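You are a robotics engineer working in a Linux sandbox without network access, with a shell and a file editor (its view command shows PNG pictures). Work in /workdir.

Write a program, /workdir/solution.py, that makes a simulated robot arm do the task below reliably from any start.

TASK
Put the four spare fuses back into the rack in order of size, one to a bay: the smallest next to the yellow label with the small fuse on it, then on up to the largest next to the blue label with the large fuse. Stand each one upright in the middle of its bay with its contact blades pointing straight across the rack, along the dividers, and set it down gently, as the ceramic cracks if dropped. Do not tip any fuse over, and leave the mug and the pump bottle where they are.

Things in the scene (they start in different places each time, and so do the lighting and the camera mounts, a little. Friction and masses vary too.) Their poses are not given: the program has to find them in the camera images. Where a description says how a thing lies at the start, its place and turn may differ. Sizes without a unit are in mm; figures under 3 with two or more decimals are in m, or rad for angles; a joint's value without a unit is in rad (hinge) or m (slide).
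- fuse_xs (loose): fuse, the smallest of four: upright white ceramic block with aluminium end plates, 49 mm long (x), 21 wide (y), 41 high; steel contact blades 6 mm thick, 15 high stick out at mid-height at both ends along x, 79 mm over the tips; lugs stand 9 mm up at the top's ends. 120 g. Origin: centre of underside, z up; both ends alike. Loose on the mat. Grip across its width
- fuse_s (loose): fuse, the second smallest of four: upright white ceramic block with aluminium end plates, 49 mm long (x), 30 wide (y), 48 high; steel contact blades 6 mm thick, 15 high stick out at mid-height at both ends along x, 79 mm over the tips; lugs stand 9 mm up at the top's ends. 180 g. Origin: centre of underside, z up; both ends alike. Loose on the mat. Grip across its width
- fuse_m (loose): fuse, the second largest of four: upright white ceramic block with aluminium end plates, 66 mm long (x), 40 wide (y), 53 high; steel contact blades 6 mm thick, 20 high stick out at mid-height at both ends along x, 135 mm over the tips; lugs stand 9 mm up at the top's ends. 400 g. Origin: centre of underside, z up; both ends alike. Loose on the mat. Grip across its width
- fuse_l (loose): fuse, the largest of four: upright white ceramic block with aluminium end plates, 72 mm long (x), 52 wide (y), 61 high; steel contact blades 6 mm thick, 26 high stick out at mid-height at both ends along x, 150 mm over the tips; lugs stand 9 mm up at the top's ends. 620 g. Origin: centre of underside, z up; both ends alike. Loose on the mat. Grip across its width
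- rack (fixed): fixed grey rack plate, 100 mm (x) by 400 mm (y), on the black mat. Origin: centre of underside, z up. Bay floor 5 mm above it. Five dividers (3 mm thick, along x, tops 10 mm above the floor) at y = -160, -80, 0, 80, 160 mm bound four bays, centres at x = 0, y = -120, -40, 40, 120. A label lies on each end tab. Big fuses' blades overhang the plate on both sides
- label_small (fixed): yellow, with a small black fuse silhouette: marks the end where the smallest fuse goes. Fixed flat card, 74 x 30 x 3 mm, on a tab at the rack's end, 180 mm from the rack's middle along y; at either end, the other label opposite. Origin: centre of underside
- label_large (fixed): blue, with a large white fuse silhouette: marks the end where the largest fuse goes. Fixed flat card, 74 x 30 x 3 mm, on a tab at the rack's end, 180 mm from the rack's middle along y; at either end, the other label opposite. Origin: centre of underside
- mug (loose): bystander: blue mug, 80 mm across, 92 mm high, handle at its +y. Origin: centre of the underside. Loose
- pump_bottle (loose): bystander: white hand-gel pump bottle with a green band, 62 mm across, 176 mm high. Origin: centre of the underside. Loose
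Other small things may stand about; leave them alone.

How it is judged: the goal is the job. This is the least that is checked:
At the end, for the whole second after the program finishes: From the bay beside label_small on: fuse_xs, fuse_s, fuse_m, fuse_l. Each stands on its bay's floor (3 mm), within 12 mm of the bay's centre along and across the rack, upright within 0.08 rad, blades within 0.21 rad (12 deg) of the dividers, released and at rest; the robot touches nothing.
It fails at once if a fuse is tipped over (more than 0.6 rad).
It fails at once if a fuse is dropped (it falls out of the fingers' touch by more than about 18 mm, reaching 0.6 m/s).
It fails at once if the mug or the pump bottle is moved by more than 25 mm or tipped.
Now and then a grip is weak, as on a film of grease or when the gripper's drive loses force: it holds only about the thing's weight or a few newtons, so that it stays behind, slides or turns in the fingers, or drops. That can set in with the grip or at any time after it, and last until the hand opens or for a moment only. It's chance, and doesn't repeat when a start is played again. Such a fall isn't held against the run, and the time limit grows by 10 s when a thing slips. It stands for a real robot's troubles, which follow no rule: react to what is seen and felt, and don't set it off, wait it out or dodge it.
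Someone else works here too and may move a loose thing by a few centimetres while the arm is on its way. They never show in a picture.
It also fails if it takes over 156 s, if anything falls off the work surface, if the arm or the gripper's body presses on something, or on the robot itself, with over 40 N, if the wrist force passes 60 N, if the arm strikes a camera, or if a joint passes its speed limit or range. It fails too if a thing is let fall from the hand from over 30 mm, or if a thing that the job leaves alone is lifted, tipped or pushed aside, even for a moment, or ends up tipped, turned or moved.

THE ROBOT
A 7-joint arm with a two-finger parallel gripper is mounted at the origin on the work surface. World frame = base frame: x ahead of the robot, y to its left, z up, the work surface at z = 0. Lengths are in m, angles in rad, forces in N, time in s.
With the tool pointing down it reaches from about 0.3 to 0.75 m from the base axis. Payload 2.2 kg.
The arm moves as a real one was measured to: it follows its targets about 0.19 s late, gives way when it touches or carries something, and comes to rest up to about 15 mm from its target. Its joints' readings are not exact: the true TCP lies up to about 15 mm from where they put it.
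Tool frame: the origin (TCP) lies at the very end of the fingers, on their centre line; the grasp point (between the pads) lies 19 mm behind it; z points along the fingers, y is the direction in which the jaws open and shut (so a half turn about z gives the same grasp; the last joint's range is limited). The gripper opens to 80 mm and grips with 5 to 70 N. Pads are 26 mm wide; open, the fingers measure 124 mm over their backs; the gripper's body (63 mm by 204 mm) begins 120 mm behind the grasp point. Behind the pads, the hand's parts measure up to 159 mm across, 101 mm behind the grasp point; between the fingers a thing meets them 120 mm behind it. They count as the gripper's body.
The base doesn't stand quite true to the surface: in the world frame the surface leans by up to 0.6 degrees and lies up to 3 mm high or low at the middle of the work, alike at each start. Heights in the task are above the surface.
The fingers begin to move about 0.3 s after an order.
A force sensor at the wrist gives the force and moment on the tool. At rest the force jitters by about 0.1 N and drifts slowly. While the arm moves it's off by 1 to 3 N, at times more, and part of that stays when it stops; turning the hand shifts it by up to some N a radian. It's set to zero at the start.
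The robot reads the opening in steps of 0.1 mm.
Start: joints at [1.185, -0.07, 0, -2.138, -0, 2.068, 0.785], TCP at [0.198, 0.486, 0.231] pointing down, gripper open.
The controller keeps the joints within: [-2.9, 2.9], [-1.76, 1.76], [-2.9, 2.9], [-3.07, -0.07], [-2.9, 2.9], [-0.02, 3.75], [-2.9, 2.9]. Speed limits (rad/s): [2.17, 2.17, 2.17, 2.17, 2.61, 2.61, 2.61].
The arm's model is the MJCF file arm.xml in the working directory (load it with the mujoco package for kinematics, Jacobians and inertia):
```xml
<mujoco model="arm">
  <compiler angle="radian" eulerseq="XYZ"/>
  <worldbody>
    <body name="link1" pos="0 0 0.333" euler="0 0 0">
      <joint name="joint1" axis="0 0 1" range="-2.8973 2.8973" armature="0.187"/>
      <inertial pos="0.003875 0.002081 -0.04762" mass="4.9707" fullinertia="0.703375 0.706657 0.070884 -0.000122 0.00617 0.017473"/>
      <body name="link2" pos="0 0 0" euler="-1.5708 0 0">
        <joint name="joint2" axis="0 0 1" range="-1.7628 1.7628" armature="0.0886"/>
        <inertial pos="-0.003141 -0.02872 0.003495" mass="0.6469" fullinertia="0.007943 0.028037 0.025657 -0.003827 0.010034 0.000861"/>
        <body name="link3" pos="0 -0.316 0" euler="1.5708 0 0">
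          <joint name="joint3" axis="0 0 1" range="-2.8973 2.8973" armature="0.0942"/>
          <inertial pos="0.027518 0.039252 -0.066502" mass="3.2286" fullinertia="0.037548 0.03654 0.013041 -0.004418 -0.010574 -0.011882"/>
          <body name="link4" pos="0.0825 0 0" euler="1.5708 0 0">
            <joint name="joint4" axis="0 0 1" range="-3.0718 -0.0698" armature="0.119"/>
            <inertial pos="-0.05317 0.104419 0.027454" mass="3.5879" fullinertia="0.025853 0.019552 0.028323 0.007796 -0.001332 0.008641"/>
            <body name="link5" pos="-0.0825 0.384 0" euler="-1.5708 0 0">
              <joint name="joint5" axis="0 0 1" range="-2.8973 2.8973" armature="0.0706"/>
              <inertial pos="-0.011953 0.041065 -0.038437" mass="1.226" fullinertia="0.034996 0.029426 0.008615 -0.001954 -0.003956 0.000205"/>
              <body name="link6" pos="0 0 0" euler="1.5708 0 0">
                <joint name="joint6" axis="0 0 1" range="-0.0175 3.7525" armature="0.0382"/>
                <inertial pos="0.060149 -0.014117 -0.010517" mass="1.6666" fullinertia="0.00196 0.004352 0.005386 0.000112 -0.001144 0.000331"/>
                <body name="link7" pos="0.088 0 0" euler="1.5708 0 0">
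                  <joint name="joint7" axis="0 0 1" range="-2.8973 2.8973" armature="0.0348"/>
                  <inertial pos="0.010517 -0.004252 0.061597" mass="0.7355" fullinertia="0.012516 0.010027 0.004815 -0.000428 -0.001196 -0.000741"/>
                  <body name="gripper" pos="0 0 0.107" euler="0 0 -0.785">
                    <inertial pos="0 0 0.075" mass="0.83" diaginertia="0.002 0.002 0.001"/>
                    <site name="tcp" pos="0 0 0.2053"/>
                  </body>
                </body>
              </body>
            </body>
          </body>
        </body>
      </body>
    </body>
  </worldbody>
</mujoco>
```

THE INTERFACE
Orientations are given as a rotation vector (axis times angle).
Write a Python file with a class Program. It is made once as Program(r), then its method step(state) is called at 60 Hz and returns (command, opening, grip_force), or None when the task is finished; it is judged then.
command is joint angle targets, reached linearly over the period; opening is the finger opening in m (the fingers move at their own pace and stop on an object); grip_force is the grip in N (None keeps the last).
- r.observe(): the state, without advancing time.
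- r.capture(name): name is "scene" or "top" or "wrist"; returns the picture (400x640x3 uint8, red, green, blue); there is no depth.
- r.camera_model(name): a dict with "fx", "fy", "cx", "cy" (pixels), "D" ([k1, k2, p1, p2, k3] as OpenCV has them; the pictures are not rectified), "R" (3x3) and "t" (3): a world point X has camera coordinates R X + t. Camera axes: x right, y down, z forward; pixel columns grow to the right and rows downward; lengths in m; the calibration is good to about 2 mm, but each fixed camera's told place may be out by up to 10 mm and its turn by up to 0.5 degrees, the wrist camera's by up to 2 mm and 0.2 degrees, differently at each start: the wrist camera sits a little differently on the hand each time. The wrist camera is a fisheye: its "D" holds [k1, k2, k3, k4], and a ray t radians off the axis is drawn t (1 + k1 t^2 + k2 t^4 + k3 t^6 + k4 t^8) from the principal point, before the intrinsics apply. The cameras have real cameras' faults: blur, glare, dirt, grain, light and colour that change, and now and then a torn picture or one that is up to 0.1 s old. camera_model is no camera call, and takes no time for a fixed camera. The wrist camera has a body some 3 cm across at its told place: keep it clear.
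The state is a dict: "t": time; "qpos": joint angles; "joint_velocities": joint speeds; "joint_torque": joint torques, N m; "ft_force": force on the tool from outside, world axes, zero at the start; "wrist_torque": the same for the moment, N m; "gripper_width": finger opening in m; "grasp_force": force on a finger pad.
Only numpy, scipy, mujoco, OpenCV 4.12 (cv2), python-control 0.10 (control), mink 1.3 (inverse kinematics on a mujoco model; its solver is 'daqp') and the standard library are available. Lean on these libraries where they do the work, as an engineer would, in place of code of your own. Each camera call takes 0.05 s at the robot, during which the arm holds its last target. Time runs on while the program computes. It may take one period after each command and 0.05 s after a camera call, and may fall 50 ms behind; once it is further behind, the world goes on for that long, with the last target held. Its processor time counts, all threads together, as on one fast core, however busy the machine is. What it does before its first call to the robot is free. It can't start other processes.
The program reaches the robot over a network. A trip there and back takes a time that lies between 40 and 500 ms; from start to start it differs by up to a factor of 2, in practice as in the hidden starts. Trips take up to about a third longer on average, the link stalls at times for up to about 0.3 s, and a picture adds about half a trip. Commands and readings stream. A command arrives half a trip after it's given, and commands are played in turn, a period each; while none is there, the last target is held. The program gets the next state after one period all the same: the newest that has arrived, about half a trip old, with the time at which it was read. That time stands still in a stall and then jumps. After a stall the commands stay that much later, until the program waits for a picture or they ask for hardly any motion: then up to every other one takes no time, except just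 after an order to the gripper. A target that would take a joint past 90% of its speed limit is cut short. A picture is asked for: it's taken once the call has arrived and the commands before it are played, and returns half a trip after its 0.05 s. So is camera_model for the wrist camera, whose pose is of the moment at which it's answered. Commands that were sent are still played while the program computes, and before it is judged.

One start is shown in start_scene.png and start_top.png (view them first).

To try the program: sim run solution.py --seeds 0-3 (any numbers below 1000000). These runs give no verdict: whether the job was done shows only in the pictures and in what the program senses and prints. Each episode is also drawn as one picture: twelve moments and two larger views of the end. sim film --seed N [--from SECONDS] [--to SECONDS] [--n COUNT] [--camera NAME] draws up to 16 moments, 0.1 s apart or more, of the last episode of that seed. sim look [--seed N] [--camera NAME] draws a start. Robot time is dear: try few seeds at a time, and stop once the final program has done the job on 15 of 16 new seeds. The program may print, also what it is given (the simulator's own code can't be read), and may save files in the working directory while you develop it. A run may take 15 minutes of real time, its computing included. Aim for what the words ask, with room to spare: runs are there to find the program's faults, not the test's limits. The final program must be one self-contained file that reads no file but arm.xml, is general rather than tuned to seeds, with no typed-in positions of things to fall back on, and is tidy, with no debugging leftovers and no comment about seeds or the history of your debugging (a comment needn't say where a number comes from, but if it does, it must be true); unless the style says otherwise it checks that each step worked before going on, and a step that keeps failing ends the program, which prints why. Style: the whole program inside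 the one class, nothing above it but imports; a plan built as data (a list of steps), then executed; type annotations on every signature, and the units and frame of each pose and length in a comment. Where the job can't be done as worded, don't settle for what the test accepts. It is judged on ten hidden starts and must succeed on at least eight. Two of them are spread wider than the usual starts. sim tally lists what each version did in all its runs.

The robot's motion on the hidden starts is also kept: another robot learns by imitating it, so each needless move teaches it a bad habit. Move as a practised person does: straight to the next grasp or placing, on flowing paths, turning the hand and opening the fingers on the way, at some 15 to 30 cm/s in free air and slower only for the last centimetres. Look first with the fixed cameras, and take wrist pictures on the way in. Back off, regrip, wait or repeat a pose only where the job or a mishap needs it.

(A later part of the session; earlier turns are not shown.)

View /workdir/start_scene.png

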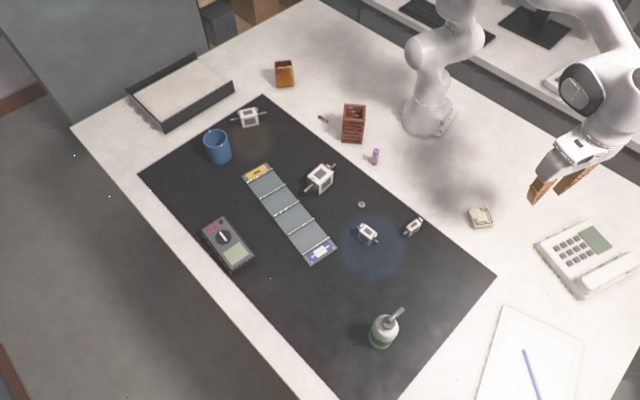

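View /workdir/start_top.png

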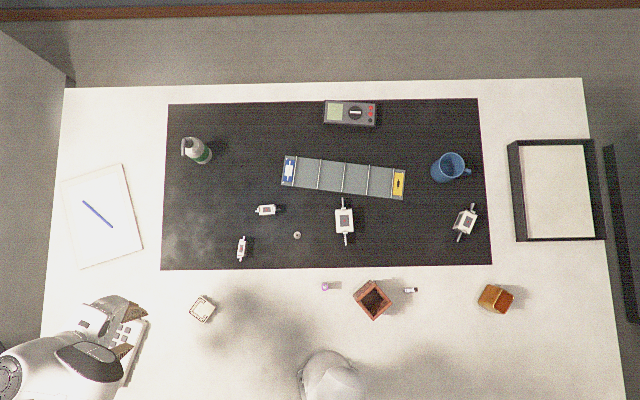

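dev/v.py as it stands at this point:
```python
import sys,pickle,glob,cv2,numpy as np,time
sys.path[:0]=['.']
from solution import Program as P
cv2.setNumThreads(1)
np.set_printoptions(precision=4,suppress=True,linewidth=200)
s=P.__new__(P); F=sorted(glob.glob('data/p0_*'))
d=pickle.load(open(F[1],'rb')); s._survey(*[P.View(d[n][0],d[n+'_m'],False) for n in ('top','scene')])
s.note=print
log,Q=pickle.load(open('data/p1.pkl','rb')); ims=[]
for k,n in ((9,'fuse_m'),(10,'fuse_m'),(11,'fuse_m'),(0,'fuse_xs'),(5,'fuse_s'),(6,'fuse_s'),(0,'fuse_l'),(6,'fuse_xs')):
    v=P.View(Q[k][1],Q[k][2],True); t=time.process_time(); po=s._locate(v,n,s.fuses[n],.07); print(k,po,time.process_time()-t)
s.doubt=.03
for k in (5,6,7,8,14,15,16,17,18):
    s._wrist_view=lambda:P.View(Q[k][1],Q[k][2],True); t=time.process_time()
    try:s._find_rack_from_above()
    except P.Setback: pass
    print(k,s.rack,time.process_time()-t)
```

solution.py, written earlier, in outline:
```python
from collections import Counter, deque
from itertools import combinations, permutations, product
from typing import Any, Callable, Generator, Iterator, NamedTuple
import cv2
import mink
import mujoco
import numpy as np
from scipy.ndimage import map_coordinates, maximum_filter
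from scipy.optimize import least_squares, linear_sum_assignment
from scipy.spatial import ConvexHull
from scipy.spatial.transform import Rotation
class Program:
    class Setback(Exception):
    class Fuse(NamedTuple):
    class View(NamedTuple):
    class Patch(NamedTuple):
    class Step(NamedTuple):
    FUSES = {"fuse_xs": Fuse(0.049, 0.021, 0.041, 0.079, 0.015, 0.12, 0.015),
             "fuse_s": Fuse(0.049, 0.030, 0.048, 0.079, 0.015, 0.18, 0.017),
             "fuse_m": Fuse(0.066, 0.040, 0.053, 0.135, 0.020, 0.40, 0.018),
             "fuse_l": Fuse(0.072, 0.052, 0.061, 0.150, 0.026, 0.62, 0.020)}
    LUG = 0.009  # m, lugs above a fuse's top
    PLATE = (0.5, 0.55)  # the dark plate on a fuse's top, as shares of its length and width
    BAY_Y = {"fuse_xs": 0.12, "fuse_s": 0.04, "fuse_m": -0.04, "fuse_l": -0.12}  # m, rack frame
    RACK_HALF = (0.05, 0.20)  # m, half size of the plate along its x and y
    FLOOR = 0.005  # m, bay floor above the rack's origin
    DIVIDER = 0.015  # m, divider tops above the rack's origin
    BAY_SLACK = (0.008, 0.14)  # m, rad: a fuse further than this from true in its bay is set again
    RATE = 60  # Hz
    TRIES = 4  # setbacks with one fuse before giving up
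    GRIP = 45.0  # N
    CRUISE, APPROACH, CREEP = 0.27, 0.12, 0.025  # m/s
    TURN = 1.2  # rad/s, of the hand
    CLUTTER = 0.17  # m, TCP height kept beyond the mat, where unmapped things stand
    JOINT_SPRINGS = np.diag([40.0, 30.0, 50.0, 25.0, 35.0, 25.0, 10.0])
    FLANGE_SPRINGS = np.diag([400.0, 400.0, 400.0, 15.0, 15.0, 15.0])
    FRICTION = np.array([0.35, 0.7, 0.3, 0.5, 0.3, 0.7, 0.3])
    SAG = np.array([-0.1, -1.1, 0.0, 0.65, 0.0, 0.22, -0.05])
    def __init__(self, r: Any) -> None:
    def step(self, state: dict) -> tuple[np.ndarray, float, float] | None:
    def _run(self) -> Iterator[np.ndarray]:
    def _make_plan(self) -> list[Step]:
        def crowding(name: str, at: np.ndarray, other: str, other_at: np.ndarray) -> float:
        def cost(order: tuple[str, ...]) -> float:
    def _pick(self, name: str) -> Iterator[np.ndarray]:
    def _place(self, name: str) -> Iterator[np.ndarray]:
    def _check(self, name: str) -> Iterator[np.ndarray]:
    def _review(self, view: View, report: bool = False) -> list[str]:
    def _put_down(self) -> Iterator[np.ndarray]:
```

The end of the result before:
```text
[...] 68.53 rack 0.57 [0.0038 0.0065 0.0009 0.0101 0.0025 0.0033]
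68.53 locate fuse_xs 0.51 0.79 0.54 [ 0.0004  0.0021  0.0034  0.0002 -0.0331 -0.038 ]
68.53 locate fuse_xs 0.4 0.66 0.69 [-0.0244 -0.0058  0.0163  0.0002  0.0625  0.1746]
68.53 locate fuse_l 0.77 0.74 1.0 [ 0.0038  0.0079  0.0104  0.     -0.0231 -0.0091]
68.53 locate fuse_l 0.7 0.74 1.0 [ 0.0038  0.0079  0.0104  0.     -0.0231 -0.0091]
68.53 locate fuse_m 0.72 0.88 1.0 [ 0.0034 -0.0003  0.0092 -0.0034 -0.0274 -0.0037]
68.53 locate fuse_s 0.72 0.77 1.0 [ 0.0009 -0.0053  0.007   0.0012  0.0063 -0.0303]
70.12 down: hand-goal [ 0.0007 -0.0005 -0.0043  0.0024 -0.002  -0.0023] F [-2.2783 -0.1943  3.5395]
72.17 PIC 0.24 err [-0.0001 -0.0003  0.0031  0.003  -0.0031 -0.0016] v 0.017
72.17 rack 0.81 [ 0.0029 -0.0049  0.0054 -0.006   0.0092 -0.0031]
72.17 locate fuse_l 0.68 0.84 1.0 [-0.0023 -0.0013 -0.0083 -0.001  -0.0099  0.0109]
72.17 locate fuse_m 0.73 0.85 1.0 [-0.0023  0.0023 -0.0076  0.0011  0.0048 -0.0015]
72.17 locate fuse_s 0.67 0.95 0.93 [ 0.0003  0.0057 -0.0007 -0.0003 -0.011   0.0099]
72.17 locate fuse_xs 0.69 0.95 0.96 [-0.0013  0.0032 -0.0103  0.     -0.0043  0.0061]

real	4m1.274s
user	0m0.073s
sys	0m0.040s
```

```bash
cd /workdir; cat > dev/v.py <<'E'
import sys,pickle,glob,cv2,numpy as np,time
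sys.path[:0]=['.']
from solution import Program as P
s=P.__new__(P)
for out,k in (('a','-0.0113'),('b','0.0138')):
    log,pics,notes=pickle.load(open(f'data/r_{k}.pkl','rb')); ims=[]
    for v,sn in pics[2:]:
        im=cv2.resize(v[0][100:330,110:530],None,fx=1.5,fy=1.5,interpolation=cv2.INTER_CUBIC); cv2.putText(im,f"{sn['t']:.1f}",(5,25),0,.8,(255,0,0),2); ims.append(im)
    ims=ims[:9] if out=='a' else ims[2:20]
    while len(ims)%3: ims.append(ims[0]*0)
    cv2.imwrite(f'pics/{out}.png',np.vstack([np.hstack(ims[i:i+3]) for i in range(0,len(ims),3)])[...,::-1])
E
python dev/v.py
```

View /workdir/pics/a.png

View /workdir/pics/b.png

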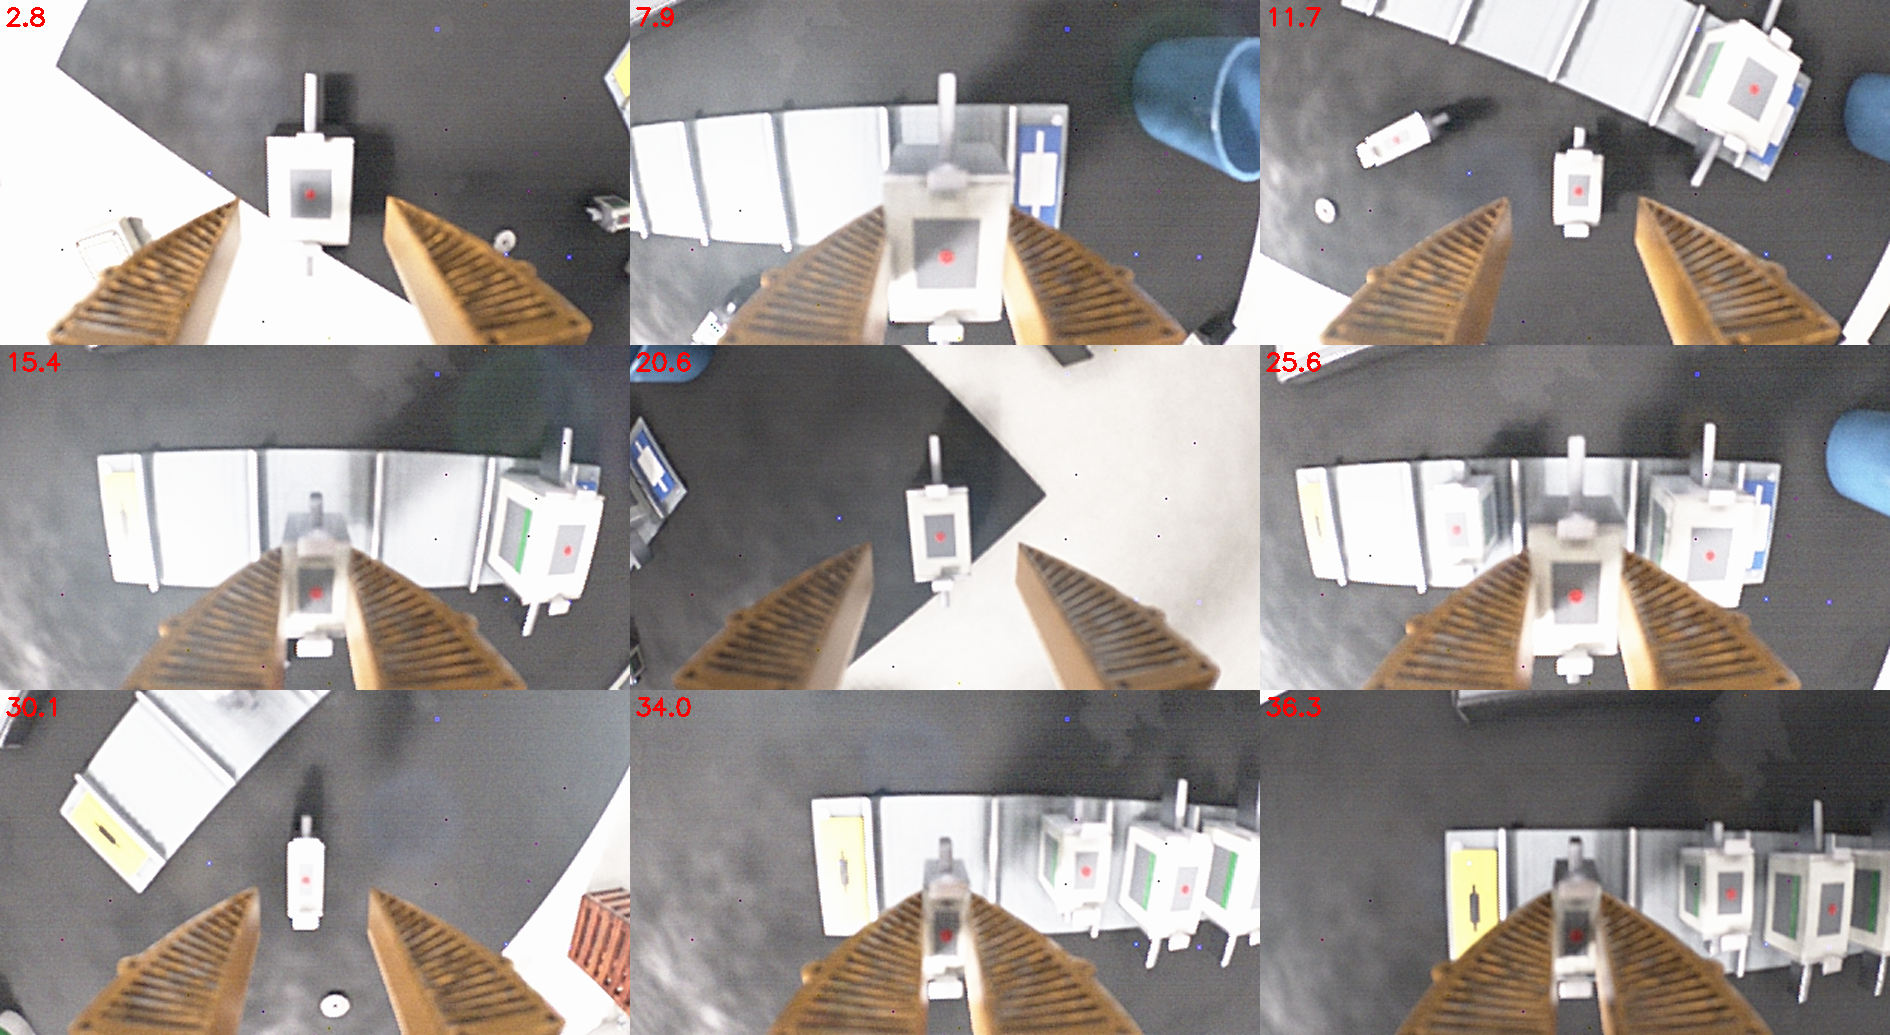

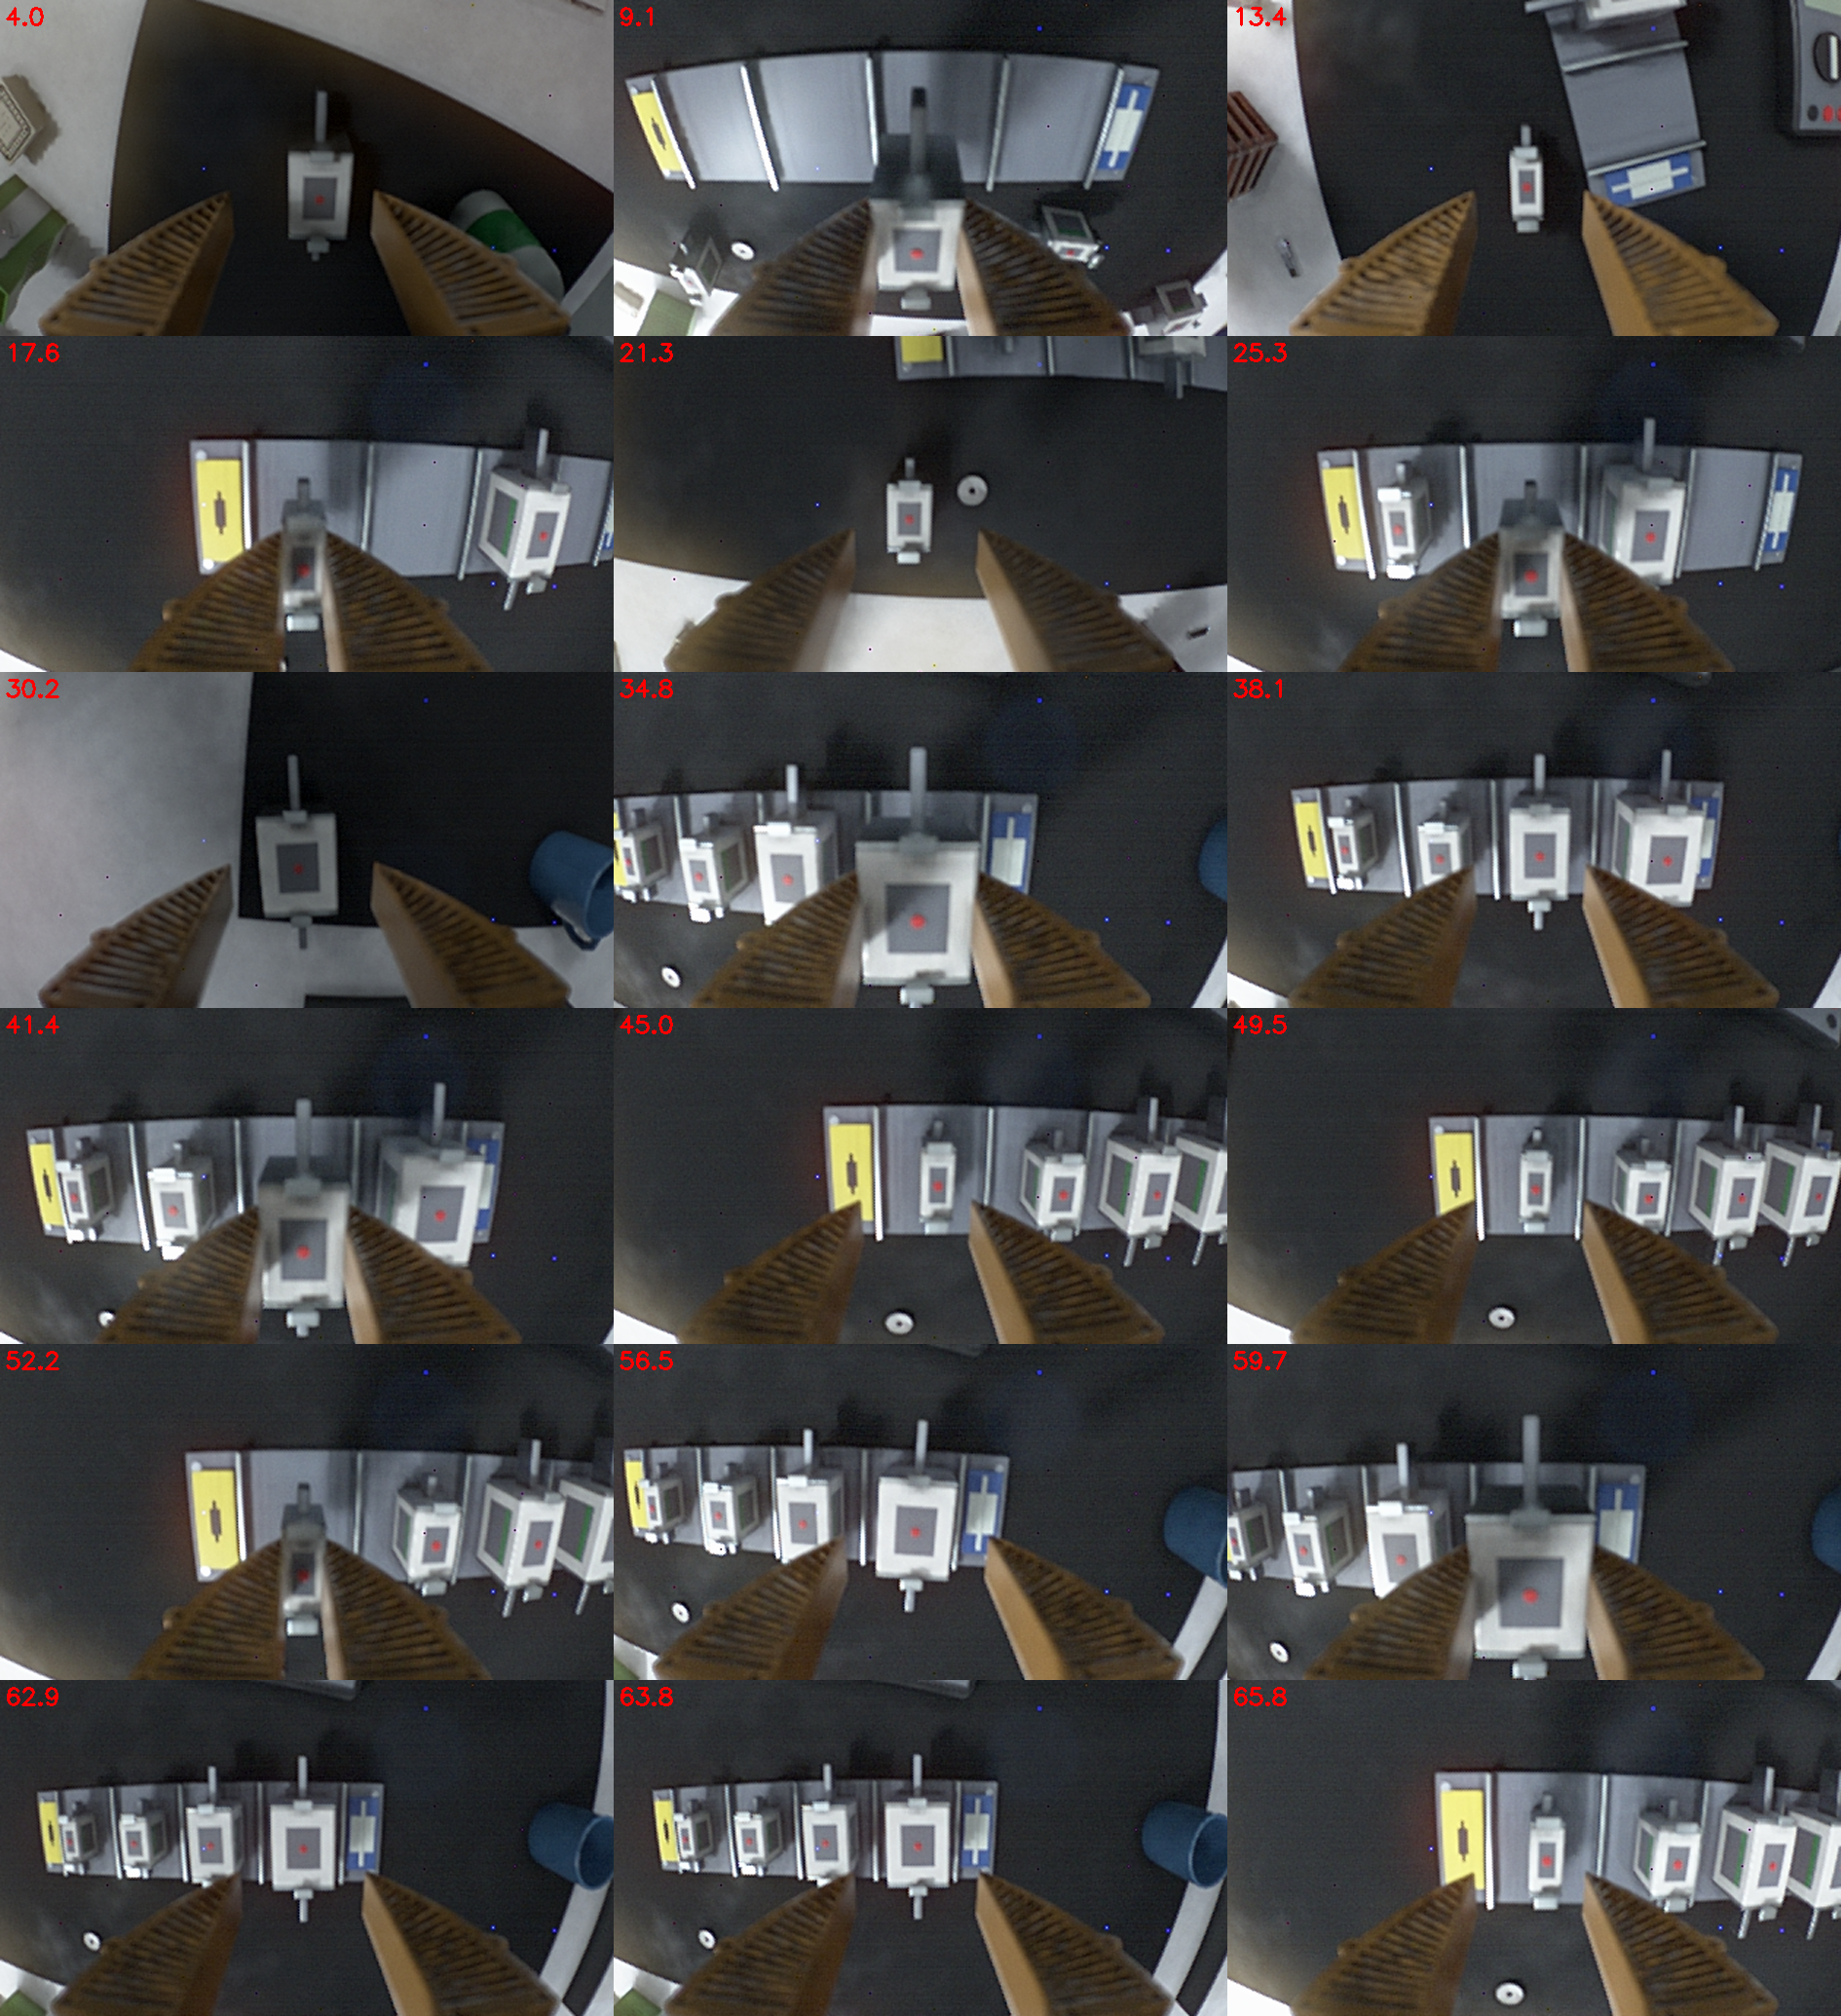

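```bash
cd /workdir; cat > dev/plot.py <<'E'
import sys,pickle,numpy as np
import matplotlib; matplotlib.use('Agg'); import matplotlib.pyplot as plt
log,pics,notes=pickle.load(open(f'data/r_{sys.argv[1]}.pkl','rb')); t0,t1=map(float,sys.argv[2:4])
log=[l for l in log if t0<=l[0]['t']<=t1]
t=np.array([l[0]['t'] for l in log]); T=np.array([l[2] for l in log]); H=np.array([l[3] for l in log])
f,a=plt.subplots(5,1,figsize=(18,14),sharex=True)
a[0].plot(t,T[:,2],'--');a[0].plot(t,H[:,2])
_,u=np.unique(t,return_index=True); v=np.gradient(H[u,:3],t[u],axis=0); a[1].plot(t[u],np.linalg.norm(v,axis=1),'k');a[1].plot(t[u],v,lw=.6)
a[2].plot(t,[l[0]['ft_force'] for l in log]);a[3].plot(t,[(l[0]['gripper_width']*1000,l[0]['grasp_force'],l[1][1]*1000) for l in log])
a[4].plot(t,[l[4] for l in log]);a[4].set_ylim(0,.3)
for x in a:x.grid()
plt.tight_layout();plt.savefig(sys.argv[4] if len(sys.argv)>4 else 'pics/a.png',dpi=90)
E
python dev/plot.py 0.0138 27 55
```

View /workdir/pics/a.png

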